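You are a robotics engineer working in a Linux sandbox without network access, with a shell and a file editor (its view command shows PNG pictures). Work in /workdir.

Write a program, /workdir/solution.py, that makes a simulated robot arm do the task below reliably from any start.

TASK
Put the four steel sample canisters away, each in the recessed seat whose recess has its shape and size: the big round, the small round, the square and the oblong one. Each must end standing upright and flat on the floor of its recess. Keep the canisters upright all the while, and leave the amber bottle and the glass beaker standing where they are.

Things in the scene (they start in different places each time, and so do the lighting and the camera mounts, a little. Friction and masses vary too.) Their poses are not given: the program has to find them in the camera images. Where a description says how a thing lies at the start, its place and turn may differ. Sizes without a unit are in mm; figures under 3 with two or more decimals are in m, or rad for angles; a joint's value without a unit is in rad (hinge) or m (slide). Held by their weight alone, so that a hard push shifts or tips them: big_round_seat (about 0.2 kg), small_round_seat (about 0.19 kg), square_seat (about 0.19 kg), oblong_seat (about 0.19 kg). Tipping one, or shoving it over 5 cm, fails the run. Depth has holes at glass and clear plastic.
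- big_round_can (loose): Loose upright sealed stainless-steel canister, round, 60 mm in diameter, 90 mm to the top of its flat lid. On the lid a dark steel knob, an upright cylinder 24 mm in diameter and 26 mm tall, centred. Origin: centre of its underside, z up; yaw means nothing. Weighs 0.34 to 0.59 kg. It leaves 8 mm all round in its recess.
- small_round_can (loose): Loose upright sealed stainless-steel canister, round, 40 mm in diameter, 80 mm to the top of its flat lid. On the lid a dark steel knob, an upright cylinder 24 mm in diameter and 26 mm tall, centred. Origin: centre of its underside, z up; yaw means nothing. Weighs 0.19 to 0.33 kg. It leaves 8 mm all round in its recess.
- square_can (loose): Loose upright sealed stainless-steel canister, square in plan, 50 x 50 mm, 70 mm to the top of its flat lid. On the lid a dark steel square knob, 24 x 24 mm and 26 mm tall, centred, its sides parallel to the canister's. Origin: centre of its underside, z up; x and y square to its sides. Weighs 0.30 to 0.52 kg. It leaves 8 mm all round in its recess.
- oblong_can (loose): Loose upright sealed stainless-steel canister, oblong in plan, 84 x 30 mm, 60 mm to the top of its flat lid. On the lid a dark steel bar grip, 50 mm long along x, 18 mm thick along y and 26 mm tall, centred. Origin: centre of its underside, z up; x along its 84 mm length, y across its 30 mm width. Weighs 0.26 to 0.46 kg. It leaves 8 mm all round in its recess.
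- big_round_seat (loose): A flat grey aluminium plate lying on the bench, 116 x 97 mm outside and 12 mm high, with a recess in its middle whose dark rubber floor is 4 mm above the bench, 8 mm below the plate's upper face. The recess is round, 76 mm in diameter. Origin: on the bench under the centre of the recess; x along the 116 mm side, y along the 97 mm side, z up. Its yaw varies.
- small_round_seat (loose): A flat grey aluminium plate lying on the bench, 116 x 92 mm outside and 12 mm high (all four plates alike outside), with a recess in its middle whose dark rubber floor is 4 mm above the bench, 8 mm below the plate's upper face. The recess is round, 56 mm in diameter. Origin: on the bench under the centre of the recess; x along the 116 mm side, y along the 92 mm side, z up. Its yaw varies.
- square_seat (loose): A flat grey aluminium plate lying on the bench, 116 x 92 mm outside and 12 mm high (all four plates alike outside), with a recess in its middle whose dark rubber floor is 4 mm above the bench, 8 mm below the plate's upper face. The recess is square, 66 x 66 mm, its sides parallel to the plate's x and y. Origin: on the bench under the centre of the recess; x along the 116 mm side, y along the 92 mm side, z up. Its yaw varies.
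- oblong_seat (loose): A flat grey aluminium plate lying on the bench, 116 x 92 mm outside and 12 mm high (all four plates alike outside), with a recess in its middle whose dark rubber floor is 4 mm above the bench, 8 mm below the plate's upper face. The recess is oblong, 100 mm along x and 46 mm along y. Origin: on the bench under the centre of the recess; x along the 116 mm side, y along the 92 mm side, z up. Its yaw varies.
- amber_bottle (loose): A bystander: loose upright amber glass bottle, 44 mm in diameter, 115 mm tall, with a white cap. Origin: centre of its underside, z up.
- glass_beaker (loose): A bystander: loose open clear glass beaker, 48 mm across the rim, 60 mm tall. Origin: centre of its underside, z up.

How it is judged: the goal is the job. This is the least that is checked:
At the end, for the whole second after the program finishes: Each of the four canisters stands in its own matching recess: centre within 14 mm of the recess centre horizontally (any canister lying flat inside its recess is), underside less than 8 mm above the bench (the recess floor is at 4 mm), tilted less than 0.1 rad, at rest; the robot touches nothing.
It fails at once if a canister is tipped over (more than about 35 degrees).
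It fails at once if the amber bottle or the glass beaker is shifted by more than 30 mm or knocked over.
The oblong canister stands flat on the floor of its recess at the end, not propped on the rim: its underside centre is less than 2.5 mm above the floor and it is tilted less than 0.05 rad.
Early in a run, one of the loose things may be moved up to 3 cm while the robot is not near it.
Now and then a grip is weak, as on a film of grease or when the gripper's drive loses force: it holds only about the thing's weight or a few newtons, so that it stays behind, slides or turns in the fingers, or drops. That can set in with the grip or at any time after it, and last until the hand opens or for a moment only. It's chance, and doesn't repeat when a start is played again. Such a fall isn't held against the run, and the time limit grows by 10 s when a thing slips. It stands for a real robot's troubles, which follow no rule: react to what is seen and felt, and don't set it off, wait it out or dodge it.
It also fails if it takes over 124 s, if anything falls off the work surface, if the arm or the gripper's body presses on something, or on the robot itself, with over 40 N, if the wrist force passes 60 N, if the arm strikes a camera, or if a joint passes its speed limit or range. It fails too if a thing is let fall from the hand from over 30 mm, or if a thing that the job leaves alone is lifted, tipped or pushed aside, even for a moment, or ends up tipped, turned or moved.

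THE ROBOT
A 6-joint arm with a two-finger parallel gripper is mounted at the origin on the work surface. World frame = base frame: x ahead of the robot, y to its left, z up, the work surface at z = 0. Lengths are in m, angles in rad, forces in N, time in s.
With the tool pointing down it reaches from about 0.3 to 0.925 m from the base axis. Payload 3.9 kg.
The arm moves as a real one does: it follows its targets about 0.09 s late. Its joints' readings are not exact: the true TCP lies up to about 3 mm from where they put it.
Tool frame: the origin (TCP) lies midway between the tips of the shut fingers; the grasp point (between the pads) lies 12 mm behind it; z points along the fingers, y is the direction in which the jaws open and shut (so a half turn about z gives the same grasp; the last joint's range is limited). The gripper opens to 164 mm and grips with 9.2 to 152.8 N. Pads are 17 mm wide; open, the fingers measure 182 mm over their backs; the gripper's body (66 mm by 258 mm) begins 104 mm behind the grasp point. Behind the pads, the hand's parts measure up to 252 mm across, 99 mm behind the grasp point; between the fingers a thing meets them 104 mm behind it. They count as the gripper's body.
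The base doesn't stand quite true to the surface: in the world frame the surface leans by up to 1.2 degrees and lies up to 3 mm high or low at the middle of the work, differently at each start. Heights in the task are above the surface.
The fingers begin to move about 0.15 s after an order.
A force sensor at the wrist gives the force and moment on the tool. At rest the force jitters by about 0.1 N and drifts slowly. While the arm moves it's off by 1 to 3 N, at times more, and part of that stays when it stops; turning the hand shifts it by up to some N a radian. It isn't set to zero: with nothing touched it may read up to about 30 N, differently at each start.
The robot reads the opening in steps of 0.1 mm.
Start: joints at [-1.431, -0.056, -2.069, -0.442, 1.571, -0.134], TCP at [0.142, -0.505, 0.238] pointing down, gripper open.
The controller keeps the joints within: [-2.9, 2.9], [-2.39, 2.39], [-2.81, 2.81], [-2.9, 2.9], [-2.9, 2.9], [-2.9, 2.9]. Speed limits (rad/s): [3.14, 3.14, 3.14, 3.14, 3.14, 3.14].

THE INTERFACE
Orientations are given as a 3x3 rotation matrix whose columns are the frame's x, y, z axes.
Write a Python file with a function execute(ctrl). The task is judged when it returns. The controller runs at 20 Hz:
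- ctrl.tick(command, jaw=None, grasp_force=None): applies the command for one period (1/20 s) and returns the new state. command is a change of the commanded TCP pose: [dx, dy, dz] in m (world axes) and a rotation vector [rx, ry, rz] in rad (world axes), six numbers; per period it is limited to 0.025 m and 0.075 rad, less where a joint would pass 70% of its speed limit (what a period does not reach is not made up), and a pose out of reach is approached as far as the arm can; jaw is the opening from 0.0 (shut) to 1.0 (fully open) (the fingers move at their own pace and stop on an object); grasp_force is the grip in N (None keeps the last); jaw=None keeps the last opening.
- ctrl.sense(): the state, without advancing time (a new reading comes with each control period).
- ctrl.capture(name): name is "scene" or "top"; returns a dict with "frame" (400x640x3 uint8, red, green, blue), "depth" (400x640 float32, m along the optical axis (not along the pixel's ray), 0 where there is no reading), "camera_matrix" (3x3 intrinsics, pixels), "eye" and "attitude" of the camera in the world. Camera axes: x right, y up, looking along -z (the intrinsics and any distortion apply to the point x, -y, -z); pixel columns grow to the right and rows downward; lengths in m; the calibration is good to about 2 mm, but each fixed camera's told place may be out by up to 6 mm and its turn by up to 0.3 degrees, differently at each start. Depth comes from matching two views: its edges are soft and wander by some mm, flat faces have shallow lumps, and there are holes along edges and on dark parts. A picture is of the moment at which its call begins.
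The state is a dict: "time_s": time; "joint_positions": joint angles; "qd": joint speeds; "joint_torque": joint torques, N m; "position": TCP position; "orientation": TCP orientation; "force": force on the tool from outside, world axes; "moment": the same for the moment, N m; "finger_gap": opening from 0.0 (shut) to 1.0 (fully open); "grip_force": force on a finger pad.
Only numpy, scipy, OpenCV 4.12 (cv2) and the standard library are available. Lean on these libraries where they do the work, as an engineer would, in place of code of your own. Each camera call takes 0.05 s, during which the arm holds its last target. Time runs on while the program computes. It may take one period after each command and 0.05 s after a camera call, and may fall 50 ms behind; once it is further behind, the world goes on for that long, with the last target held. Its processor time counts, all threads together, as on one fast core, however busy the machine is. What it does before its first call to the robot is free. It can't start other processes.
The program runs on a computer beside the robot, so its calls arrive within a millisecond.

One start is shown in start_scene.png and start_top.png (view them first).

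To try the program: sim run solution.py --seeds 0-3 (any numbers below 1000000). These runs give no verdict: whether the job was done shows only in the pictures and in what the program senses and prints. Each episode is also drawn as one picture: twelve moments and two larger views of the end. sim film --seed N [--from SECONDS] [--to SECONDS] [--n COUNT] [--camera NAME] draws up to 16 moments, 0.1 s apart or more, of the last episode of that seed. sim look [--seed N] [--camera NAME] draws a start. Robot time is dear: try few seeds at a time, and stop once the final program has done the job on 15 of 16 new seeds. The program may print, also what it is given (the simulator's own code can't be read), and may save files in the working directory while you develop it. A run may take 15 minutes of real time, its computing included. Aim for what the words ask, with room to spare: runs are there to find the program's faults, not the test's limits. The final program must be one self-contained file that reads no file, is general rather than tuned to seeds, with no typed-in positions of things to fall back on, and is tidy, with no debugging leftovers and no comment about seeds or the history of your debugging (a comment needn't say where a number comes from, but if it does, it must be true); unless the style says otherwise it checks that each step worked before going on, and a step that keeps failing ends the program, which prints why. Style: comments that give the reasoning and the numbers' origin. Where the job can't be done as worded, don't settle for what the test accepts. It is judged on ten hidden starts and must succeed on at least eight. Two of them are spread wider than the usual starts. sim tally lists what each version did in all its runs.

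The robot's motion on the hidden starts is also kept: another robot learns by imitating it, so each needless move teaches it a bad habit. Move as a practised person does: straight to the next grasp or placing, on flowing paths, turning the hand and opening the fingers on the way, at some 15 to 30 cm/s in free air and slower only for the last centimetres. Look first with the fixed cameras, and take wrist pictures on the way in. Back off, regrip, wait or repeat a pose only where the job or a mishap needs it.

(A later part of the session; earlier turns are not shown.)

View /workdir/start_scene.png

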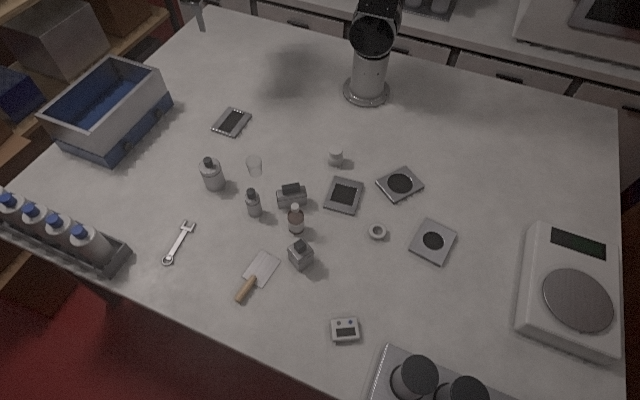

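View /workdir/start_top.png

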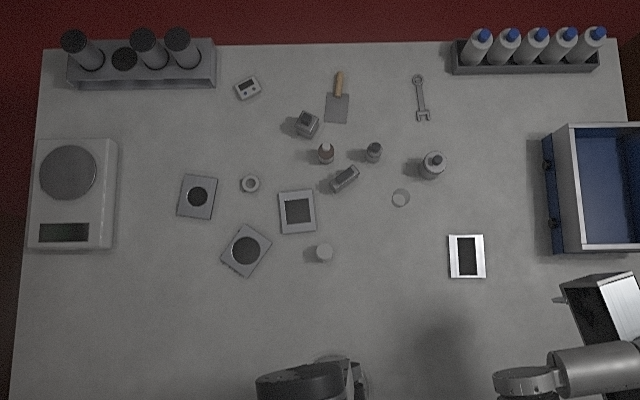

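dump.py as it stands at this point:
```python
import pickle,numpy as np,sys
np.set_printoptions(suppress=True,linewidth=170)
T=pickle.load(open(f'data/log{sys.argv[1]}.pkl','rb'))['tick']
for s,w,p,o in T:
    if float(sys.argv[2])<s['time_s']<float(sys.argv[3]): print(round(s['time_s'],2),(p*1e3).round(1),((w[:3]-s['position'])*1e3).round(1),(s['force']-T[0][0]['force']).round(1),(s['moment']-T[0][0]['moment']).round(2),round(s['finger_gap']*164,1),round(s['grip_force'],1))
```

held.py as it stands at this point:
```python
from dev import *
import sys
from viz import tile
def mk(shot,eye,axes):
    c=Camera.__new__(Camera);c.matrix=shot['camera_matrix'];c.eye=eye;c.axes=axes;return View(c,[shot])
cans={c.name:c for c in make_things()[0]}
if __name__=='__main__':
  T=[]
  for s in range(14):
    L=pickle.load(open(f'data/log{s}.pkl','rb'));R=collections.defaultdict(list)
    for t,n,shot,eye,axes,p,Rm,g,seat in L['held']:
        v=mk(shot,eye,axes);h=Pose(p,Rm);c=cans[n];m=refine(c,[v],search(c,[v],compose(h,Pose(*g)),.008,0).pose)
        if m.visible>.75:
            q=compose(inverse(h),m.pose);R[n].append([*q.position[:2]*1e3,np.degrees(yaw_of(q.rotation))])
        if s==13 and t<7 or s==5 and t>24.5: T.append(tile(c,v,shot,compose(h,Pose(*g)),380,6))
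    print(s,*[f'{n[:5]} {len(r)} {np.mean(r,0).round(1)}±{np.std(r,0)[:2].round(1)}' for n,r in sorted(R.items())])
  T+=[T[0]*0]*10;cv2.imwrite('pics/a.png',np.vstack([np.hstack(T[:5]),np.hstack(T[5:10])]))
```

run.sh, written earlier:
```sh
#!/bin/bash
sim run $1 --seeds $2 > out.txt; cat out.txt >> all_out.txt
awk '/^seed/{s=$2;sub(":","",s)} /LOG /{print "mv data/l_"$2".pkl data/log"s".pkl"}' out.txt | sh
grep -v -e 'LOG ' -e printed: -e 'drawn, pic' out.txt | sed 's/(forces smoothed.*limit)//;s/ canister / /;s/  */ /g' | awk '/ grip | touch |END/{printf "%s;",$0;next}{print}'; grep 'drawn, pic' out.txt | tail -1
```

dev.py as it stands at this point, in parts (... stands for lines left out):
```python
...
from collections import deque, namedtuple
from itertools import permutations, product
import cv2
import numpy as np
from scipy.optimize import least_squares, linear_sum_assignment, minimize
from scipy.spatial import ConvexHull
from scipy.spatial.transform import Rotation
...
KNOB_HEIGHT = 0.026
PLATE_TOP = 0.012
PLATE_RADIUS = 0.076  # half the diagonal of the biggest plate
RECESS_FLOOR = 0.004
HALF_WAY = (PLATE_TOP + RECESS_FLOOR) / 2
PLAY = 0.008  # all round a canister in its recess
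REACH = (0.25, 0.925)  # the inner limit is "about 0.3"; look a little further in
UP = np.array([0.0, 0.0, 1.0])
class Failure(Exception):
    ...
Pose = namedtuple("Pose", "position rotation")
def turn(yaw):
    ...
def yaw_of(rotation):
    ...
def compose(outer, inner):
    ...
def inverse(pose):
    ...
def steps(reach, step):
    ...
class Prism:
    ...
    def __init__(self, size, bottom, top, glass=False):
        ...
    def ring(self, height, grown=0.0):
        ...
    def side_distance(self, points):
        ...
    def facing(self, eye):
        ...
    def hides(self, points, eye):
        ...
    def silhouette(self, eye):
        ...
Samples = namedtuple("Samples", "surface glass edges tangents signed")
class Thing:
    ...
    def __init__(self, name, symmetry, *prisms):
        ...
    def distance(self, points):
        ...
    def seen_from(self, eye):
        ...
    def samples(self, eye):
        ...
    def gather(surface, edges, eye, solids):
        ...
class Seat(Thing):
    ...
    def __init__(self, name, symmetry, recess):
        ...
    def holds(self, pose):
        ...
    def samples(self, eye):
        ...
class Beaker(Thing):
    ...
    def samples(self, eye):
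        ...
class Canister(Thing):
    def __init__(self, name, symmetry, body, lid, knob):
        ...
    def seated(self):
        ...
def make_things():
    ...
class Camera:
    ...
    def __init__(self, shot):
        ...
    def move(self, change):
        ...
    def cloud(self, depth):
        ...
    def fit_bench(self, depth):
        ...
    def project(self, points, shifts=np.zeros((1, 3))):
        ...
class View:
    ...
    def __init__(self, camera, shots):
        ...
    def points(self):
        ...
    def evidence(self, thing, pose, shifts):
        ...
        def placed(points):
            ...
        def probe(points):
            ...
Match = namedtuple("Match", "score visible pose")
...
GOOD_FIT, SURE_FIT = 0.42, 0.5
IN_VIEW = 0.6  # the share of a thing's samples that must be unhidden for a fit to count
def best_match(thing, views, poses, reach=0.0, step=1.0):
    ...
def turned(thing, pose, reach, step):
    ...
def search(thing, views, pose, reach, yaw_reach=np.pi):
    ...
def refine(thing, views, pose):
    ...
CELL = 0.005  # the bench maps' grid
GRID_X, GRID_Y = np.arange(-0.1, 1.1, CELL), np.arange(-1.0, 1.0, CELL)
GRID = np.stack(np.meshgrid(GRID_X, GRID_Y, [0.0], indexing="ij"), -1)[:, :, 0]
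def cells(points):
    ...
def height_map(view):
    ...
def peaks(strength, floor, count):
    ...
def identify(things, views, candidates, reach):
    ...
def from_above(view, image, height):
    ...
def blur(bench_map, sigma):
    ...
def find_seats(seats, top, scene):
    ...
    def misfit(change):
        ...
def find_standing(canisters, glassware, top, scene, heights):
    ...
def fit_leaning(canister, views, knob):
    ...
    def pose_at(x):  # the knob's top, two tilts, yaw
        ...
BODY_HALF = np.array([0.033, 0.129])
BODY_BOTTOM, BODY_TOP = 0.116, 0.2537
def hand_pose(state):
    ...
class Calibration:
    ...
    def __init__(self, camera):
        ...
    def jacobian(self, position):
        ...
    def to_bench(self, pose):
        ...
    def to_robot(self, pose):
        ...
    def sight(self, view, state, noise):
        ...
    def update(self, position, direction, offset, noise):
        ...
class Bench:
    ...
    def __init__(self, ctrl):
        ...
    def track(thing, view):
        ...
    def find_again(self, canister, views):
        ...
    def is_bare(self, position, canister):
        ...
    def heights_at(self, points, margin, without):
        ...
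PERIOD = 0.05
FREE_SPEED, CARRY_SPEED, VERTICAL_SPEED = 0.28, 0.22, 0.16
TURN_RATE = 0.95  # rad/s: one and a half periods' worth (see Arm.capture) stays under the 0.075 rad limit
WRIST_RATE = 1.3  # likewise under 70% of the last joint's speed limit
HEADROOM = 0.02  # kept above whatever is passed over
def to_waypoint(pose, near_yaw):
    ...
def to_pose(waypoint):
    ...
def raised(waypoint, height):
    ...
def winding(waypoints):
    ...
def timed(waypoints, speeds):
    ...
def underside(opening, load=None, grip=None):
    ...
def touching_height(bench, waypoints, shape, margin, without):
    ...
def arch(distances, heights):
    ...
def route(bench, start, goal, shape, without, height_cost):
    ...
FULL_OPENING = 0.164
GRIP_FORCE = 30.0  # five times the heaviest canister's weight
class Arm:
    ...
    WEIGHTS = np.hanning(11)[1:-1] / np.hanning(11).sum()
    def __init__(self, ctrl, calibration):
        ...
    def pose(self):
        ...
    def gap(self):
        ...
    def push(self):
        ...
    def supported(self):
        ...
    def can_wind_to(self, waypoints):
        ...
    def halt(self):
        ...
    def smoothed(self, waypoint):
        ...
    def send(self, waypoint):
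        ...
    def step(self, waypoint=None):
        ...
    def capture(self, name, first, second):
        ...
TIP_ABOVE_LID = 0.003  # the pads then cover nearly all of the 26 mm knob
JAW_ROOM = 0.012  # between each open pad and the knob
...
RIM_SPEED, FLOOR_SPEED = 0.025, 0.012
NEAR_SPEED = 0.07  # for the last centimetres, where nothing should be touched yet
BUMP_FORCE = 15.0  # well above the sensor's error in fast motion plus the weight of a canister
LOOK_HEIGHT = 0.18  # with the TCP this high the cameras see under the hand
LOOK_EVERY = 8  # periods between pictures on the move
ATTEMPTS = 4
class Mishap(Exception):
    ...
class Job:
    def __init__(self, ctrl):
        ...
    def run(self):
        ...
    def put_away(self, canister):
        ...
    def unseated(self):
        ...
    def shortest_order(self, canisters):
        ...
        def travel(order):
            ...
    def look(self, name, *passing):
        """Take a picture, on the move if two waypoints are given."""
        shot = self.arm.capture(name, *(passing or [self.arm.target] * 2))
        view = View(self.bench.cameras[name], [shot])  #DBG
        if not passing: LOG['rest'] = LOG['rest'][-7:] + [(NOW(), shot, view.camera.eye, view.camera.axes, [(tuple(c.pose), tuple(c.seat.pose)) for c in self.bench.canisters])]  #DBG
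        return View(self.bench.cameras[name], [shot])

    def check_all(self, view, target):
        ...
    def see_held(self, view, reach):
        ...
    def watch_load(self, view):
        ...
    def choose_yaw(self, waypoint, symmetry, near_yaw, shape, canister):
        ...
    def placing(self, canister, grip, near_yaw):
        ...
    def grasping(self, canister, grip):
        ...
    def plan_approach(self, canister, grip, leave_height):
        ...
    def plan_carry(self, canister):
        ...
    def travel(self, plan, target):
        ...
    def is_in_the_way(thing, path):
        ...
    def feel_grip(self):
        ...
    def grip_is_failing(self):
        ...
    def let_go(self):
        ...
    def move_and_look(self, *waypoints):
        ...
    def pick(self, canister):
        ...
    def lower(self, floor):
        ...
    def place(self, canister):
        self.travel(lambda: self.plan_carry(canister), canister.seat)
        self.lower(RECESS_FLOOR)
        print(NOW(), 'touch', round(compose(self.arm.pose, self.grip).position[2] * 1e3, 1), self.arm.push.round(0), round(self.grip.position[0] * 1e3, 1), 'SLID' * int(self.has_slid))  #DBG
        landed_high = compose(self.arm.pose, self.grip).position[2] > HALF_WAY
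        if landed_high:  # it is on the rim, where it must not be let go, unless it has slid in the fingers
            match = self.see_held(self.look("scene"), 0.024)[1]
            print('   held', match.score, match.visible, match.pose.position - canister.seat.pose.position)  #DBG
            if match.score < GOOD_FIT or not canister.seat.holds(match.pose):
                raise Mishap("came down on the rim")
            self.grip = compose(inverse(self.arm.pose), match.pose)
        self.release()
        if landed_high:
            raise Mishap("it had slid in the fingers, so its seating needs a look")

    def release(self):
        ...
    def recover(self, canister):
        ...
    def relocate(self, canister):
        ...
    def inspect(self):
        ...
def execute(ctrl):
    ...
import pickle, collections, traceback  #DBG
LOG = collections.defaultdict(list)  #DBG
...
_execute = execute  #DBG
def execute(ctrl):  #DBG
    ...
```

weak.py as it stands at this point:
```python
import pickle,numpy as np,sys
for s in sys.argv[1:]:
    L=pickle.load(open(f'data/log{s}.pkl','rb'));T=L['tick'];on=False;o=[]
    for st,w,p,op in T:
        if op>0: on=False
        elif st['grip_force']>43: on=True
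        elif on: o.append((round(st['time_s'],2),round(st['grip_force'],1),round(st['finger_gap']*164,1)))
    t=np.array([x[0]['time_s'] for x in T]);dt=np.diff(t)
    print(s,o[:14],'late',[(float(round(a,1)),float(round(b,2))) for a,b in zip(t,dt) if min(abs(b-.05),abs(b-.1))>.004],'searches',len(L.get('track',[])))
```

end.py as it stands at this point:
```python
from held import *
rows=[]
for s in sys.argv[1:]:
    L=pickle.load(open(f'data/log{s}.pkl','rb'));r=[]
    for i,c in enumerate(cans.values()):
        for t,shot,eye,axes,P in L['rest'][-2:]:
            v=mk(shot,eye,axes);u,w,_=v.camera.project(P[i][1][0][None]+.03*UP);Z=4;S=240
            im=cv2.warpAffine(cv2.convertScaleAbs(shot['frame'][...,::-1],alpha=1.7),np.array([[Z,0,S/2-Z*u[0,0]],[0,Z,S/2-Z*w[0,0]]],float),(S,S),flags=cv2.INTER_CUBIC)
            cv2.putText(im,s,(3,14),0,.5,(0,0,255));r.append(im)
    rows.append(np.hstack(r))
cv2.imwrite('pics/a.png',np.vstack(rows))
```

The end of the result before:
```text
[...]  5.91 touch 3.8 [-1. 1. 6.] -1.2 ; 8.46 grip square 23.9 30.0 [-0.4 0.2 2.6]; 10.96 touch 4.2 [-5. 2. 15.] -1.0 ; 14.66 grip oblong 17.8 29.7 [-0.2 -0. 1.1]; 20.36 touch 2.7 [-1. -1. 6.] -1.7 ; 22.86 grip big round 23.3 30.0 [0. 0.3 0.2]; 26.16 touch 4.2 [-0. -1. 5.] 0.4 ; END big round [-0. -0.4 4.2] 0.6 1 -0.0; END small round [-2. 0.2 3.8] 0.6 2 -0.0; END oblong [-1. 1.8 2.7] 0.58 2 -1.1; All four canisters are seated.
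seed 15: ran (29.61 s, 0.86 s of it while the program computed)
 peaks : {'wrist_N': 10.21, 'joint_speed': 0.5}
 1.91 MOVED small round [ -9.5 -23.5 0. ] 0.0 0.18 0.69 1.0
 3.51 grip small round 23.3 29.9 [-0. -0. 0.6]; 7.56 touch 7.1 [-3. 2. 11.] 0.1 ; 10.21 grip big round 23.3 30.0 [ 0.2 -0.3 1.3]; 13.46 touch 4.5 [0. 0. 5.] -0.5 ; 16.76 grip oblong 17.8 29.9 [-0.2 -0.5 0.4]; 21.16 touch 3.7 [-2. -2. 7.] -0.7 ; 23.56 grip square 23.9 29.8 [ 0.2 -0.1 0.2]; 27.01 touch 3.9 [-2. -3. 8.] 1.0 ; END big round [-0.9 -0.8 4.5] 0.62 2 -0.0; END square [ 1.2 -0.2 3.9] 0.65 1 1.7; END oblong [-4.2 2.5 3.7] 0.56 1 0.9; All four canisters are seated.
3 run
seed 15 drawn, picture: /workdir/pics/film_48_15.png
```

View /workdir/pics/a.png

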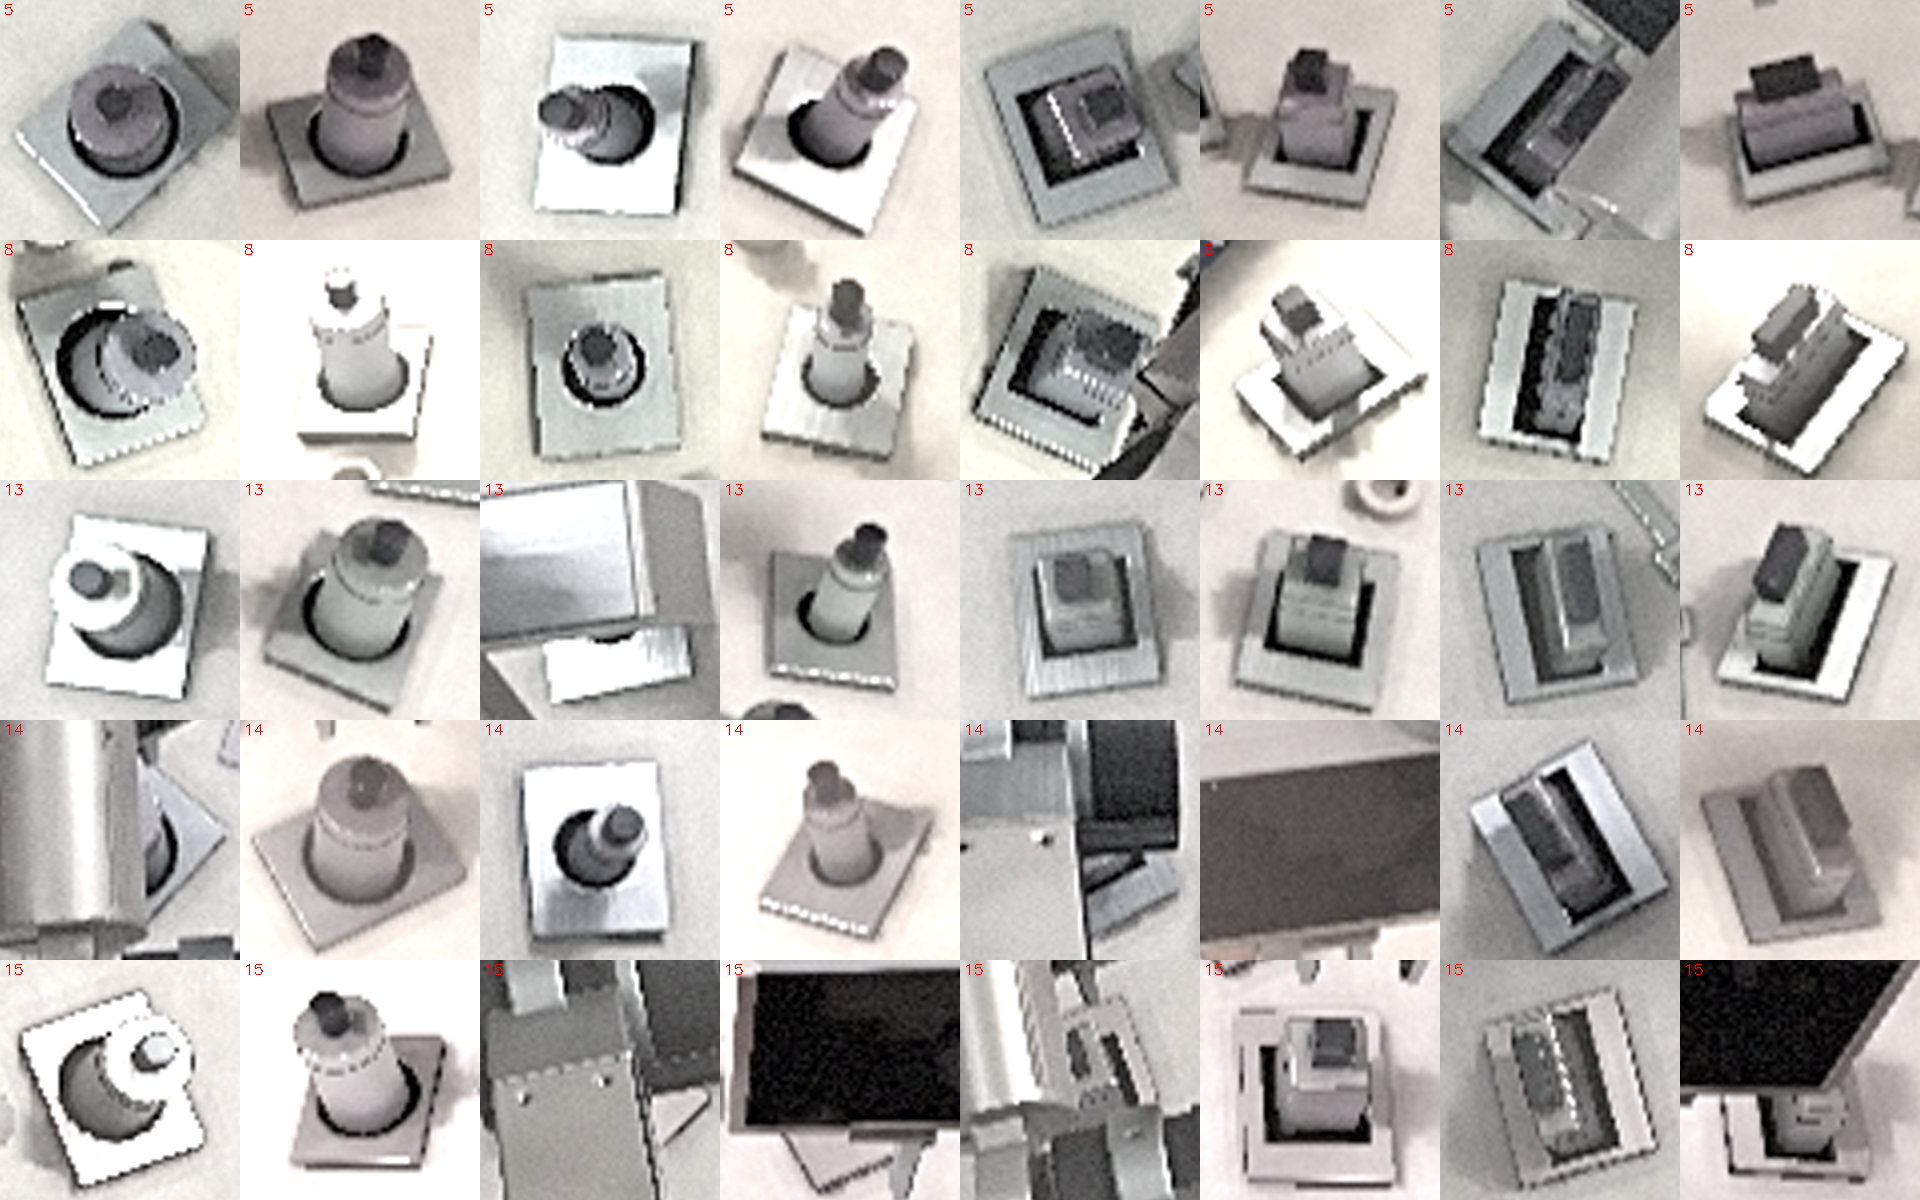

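```bash
cd /workdir; python3 weak.py 8 13 15; python3 dump.py 13 3.6 4.6; python3 - <<'E'
s=open('dev.py').read()
s=s.replace("""        if not passing: LOG['rest']""","""        if self.held: LOG['held'].append((NOW(), self.held.name, shot, view.camera.eye, view.camera.axes, self.arm.pose.position, self.arm.pose.rotation, tuple(self.grip), tuple(self.held.seat.pose)))
        if not passing: LOG['rest']""")
s=s.replace("        landed_high = compose","        self.look('scene'); self.look('scene')\n        landed_high = compose")
open('exp.py','w').write(s)
E
./run.sh exp.py 8; ./run.sh exp.py 13
cat > h2.py <<'E'
from held import *
T=[]
for s in sys.argv[1:]:
    L=pickle.load(open(f'data/log{s}.pkl','rb'));last={}
    for t,n,shot,eye,axes,p,Rm,g,seat in L['held']:
        v=mk(shot,eye,axes);h=Pose(p,Rm);c=cans[n];e=compose(h,Pose(*g));m=refine(c,[v],search(c,[v],e,.008,0).pose)
        print(s,t,n[:5],(e.position*1e3).round(0),round(yaw_of(Rm),1),((m.pose.position-e.position)[:2]*1e3).round(1),round(m.visible,2),((e.position-seat[0])[:2]*1e3).round(1))
        last[n]=tile(c,v,shot,e,240,4)
    for i,c in enumerate(cans.values()):
        T.append(last[c.name])
        for t,shot,eye,axes,P in L['rest'][-2:][::-1]:
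            v=mk(shot,eye,axes);e=Pose(*P[i][0]);m=refine(c,[v],search(c,[v],e,.008,0).pose);print(c.name,((m.pose.position-e.position)[:2]*1e3).round(1),round(m.visible,2))
            T.append(tile(c,v,shot,e,240,4))
        T.append(tile(c.seat,v,shot,Pose(*P[i][1]),240,4))
cv2.imwrite('pics/a.png',np.vstack([np.hstack(T[i:i+8]) for i in range(0,len(T),8)]))
E
python3 h2.py 8 13
```

View /workdir/pics/a.png

```text
8 [] late [] searches 15
13 [] late [(5.2, 0.23), (11.0, 0.23)] searches 37
15 [] late [] searches 20
3.65 [ 529.  -354.4   63.4] [ 0.   0.4 -0.4] [0.9 0.1 1. ] [ 0.03  0.01 -0.32] 17.8 29.9
3.7 [ 529.  -354.4   63.4] [ 0.   0.4 -0.4] [0.3 0.  0.7] [-0.02  0.03 -0.33] 17.8 29.9
3.75 [ 529.  -354.4   63.4] [ 0.   0.4 -0.3] [0.5 0.3 1. ] [-0.02  0.01 -0.32] 17.8 29.9
3.8 [ 529.  -354.4   63.4] [0.1 0.4 0.2] [-0.3  0.3 -0.2] [ 0.    0.13 -0.31] 17.8 30.0
3.85 [ 528.9 -354.4   63.4] [0.1 0.4 1.3] [ 1.1 -0.9  0.5] [-0.29 -0.16 -0.32] 17.8 30.0
3.9 [ 528.5 -354.    63.4] [ 0.5 -0.   3.2] [ 0.6 -0.5 -3.1] [-0.11 -0.01 -0.31] 17.8 30.0
3.95 [ 527.8 -353.4   64.1] [ 1.3 -0.6  5.5] [-0.8  0.2 -3.8] [-0.04  0.06 -0.33] 17.8 30.0
4.0 [ 527.5 -353.2   66.2] [ 1.6 -0.9  7.3] [ 0.3 -0.2 -4. ] [ 0.01  0.04 -0.33] 17.8 30.0
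4.05 [ 527.6 -353.3   69.7] [ 1.5 -0.7  8.3] [-0.7 -0.7 -3.9] [-0.09  0.13 -0.33] 17.8 30.0
4.1 [ 527.9 -353.6   74.4] [ 2.2 -0.4 10.8] [-0.5 -0.2 -4.6] [-0.1   0.16 -0.32] 17.7 30.0
4.2 [ 529.9 -354.4   84.9] [3.6 0.7 6.8] [-6.   2.7 12. ] [ 0.1   1.09 -0.32] 14.7 32.1
4.25 [ 532.2 -354.6   89.4] [6.2 1.2 5.3] [-2.2  0.2  0.3] [-0.08  0.24 -0.32] 5.1 0.0
4.3 [ 535.9 -354.2   93.2] [9.2 1.4 3.7] [-1.5 -0.5  0.7] [-0.07  0.25 -0.35] 1.8 0.0
4.35 [ 541.6 -353.8   96.6] [11.4  1.7  2. ] [-1.9  0.3  0.3] [-0.08  0.22 -0.37] 0.7 0.0
4.4 [ 548.7 -353.3   99.2] [11.9  1.8  1.5] [-0.5 -1.   0.7] [-0.09  0.11 -0.38] 0.4 0.0
4.45 [ 556.2 -352.5  101.4] [10.9  1.6  2.6] [ 0.4 -1.6  0.4] [-0.07  0.01 -0.38] 3.6 0.0
4.5 [ 563.  -351.6  103.9] [8.5 1.1 4.8] [ 1.9 -0.4 -1.3] [-0.07 -0.07 -0.41] 9.7 0.0
4.55 [ 568.4 -350.9  107.5] [5.6 0.6 7.4] [ 1.1 -0.6 -0.2] [-0.01 -0.04 -0.41] 16.6 0.0
seed 8: ran (34.53 s, 0.48 s of it while the program computed)
 peaks : {'wrist_N': 18.62, 'joint_speed': 0.3}
 1.88 MOVED big round seat [17.5 4.5 0. ] 0.0 0.31 0.76 1.0
 3.98 grip big round 23.3 30.0 [ 0.1 -0.1 -0.1]; 6.48 touch 3.6 [-4. 2. 13.] -1.3 ; 11.53 grip small round 23.3 30.0 [-0. -0. 0.4]; 15.13 touch 3.9 [-2. -1. 9.] -1.2 ; 19.28 grip oblong 17.8 30.0 [ 0.3 -0. 0.3]; 24.13 touch 3.6 [-11. 2. 17.] -0.1 ; 27.08 grip square 23.9 29.9 [-0.1 -0.3 0.1]; 31.73 touch 3.5 [-6. 3. 11.] 0.1 ; END big round [-3.1 -1.4 3.7] 0.6 2 0.0; END small round [-2.4 -2.7 4. ] 0.62 2 0.0; END square [-2.2 -0.9 3.5] 0.57 2 -2.0; END oblong [-1.1 -4.5 3.6] 0.6 2 2.0; All four canisters are seated.
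1 run
seed 8 drawn, picture: /workdir/pics/film_49_8.png
seed 13: ran (32.32 s, 0.82 s of it while the program computed)
 peaks : {'wrist_N': 8.29, 'joint_speed': 0.34}
 3.59 grip oblong 17.8 30.0 [0.6 0.1 0.8]; 3.99 MOVED oblong seat [ 15. -19.5 0. ] 0.03 0.16 0.76 1.0
 6.34 touch 3.7 [-5. 1. 10.] -0.2 ; 9.64 grip big round 23.3 30.0 [0.3 0.8 0.3]; 14.29 touch 3.6 [-1. 0. 5.] 2.0 ; 17.04 grip square 23.9 30.0 [0. 0.1 0.2]; 19.64 touch 4.0 [-2. 1. 7.] 0.9 ; 22.49 grip small round 23.3 30.0 [-0.2 -0.1 0.1]; small round canister: slipped out of the fingers
 at 23.04
 fit [0.5 0.038 0.106] 0.58 [ 0.4944 0.0362 -0.0076] 0.61 [ 0.495 0.035 0.107 0.004 0. -0.01 ] 0.62
 26.77 grip small round 38.5 30.0 [ 0.1 -0.1 0.6]; small round canister: the fingers stopped at 38.5 mm, not squarely on the knob
 at 26.77
 fit [0.513 0.042 0.134] 0.21 [0.5022 0.0377 0.036 ] 0.35 [ 0.502 0.045 0.137 -0.243 0.472 -0.056] 0.48
 Stopped: the small round is not standing anywhere near where it was lost
1 run
seed 13 drawn, picture: /workdir/pics/film_50_13.png
8 4.38 big r [ 510. -147.   12.] -1.6 [0.  0.5] 0.96 [ 88.5 157.8]
8 4.83 big r [ 491. -186.   41.] -1.6 [-0.5  1. ] 0.99 [ 69.8 119.4]
8 6.53 big r [ 423. -306.    4.] -1.6 [0. 1.] 0.99 [ 0.9 -1.3]
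8 6.63 big r [ 423. -306.    4.] -1.6 [-1.   0.5] 0.98 [ 0.9 -1.4]
8 11.93 small [525. 490.  11.] -1.3 [0.5 0. ] 0.98 [ 55.8 367.1]
8 12.38 small [529. 452.  43.] -1.2 [-2.5  2.5] 0.96 [ 59.1 329.2]
8 12.83 small [558. 358.  41.] -1.1 [-1.5  1.5] 0.93 [ 88.6 235. ]
8 13.28 small [586. 263.  39.] -1.0 [0.5 3. ] 0.89 [116.3 140.6]
8 13.73 small [556. 174.  38.] -0.9 [-3.   0.5] 0.88 [86.  51.5]
8 15.18 small [471. 123.   4.] -0.8 [-3.  0.] 0.94 [ 1.2 -0.1]
8 15.28 small [471. 123.   4.] -0.8 [-3.  0.] 0.94 [ 1.1 -0.2]
8 19.68 oblon [373. 398.  12.] 1.1 [-0.5 -0.5] 0.71 [-296.9  507.3]
8 20.13 oblon [355. 349.  41.] 1.0 [0. 1.] 0.81 [-314.8  458.6]
8 20.58 oblon [332. 255.  55.] 0.9 [ 0.  -0.5] 0.99 [-338.2  364.3]
8 21.03 oblon [334. 157.  69.] 0.7 [1. 0.] 0.99 [-335.3  266.7]
8 21.48 oblon [371.  68.  80.] 0.5 [-1.   1.5] 0.88 [-298.2  177.6]
8 21.93 oblon [440.  -2.  75.] 0.3 [-3.5 -0.5] 0.94 [-229.6  107.9]
8 22.38 oblon [524. -52.  60.] 0.1 [-2.5 -3. ] 0.94 [-146.1   57.5]
8 24.18 oblon [ 670. -110.    4.] -0.2 [1.5 0. ] 0.89 [ 0.8 -0.4]
8 24.28 oblon [ 671. -110.    4.] -0.2 [3. 0.] 0.9 [ 0.9 -0.5]
8 27.48 squar [622. 111.  11.] 0.6 [1. 1.] 0.97 [ 54.3 541.4]
8 27.93 squar [622. 102.  72.] 0.6 [ 1.5 -0.5] 0.99 [ 54.6 531.8]
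8 28.38 squar [619.  68. 132.] 0.7 [1.5 1. ] 0.99 [ 51.7 498.1]
8 28.83 squar [610. -27. 135.] 0.8 [-3.  0.] 0.99 [ 42.3 402.8]
8 29.28 squar [ 600. -124.  121.] 0.9 [-2.5  0.5] 0.98 [ 32.4 305.8]
8 29.73 squar [ 589. -219.   97.] 0.9 [-1.  1.] 0.98 [ 21.5 210.7]
8 30.18 squar [ 579. -314.   69.] 1.0 [-3.   1.5] 0.99 [ 11.9 116.2]
8 31.78 squar [ 568. -431.    4.] 1.1 [0.  1.5] 1.0 [ 0.4 -0.8]
8 31.88 squar [ 568. -431.    4.] 1.1 [1.  3.5] 1.0 [ 0.3 -0.9]
big round canister [-1.5  2. ] 1.0
big round canister [-4.5 -1. ] 1.0
small round canister [-3.  0.] 1.0
small round canister [-3.5 -2.5] 1.0
square canister [-2.  2.] 1.0
square canister [-7.  1.] 0.99
oblong canister [ 2.  -0.5] 1.0
oblong canister [-2. -5.] 1.0
13 3.99 oblon [ 528. -353.   11.] -0.9 [1.5 0.5] 0.78 [-143.6 -178.9]
13 4.44 oblon [ 579. -348.   37.] -0.7 [-2.   3.5] 0.67 [-107.6 -154.3]
13 4.89 oblon [ 643. -293.   36.] -0.3 [-2. -1.] 0.7 [-43.7 -99.2]
13 6.39 oblon [ 687. -194.    4.] 0.2 [-2.  -2.5] 0.91 [ 0.7 -0.5]
13 6.49 oblon [ 687. -194.    4.] 0.2 [-1.5 -4. ] 0.88 [ 0.7 -0.5]
13 10.04 big r [ 362. -281.   12.] 0.2 [3.5 0. ] 0.99 [-137.3 -617.5]
13 10.49 big r [ 358. -236.   47.] 0.2 [0. 0.] 0.99 [-141.7 -572.6]
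13 10.94 big r [ 359. -139.   67.] 0.2 [ 0.  -0.5] 0.99 [-140.8 -475.8]
13 11.39 big r [375. -43.  86.] 0.2 [-1.   0.5] 1.0 [-124.7 -380.2]
13 11.84 big r [403.  49. 107.] 0.2 [0. 0.] 1.0 [ -96.2 -287.9]
13 12.29 big r [436. 141. 116.] 0.2 [0.5 0.5] 1.0 [ -63.1 -196. ]
13 12.74 big r [470. 233. 114.] 0.2 [0.5 1. ] 0.99 [ -29.3 -103.4]
13 14.34 big r [500. 337.   4.] 0.2 [0.5 0.5] 0.99 [0.7 0.3]
13 14.44 big r [500. 337.   4.] 0.2 [-1.  1.] 0.98 [0.7 0.3]
13 17.44 squar [414. 184.  12.] 0.5 [ 2.  -0.5] 1.0 [-226.8   25.5]
13 17.89 squar [470. 179.  35.] 0.4 [-5.   1.5] 0.94 [-171.4   20.1]
13 19.69 squar [642. 159.   4.] 0.1 [-1.  -0.5] 0.96 [ 0.8 -0.2]
13 19.79 squar [642. 159.   4.] 0.1 [-2.  0.] 0.97 [ 0.8 -0.2]
13 22.89 small [495.  36.  12.] 0.1 [1. 0.] 1.0 [ 176.7 -328.1]
big round canister [-1.5  2. ] 1.0
big round canister [ 0. -2.] 1.0
small round canister [8.5 0. ] 1.0
small round canister [-4.5 -9. ] 1.0
square canister [-1.  0.] 1.0
square canister [-6.  -2.5] 1.0
oblong canister [ 0.  -2.5] 1.0
oblong canister [-5. -5.] 0.95
```

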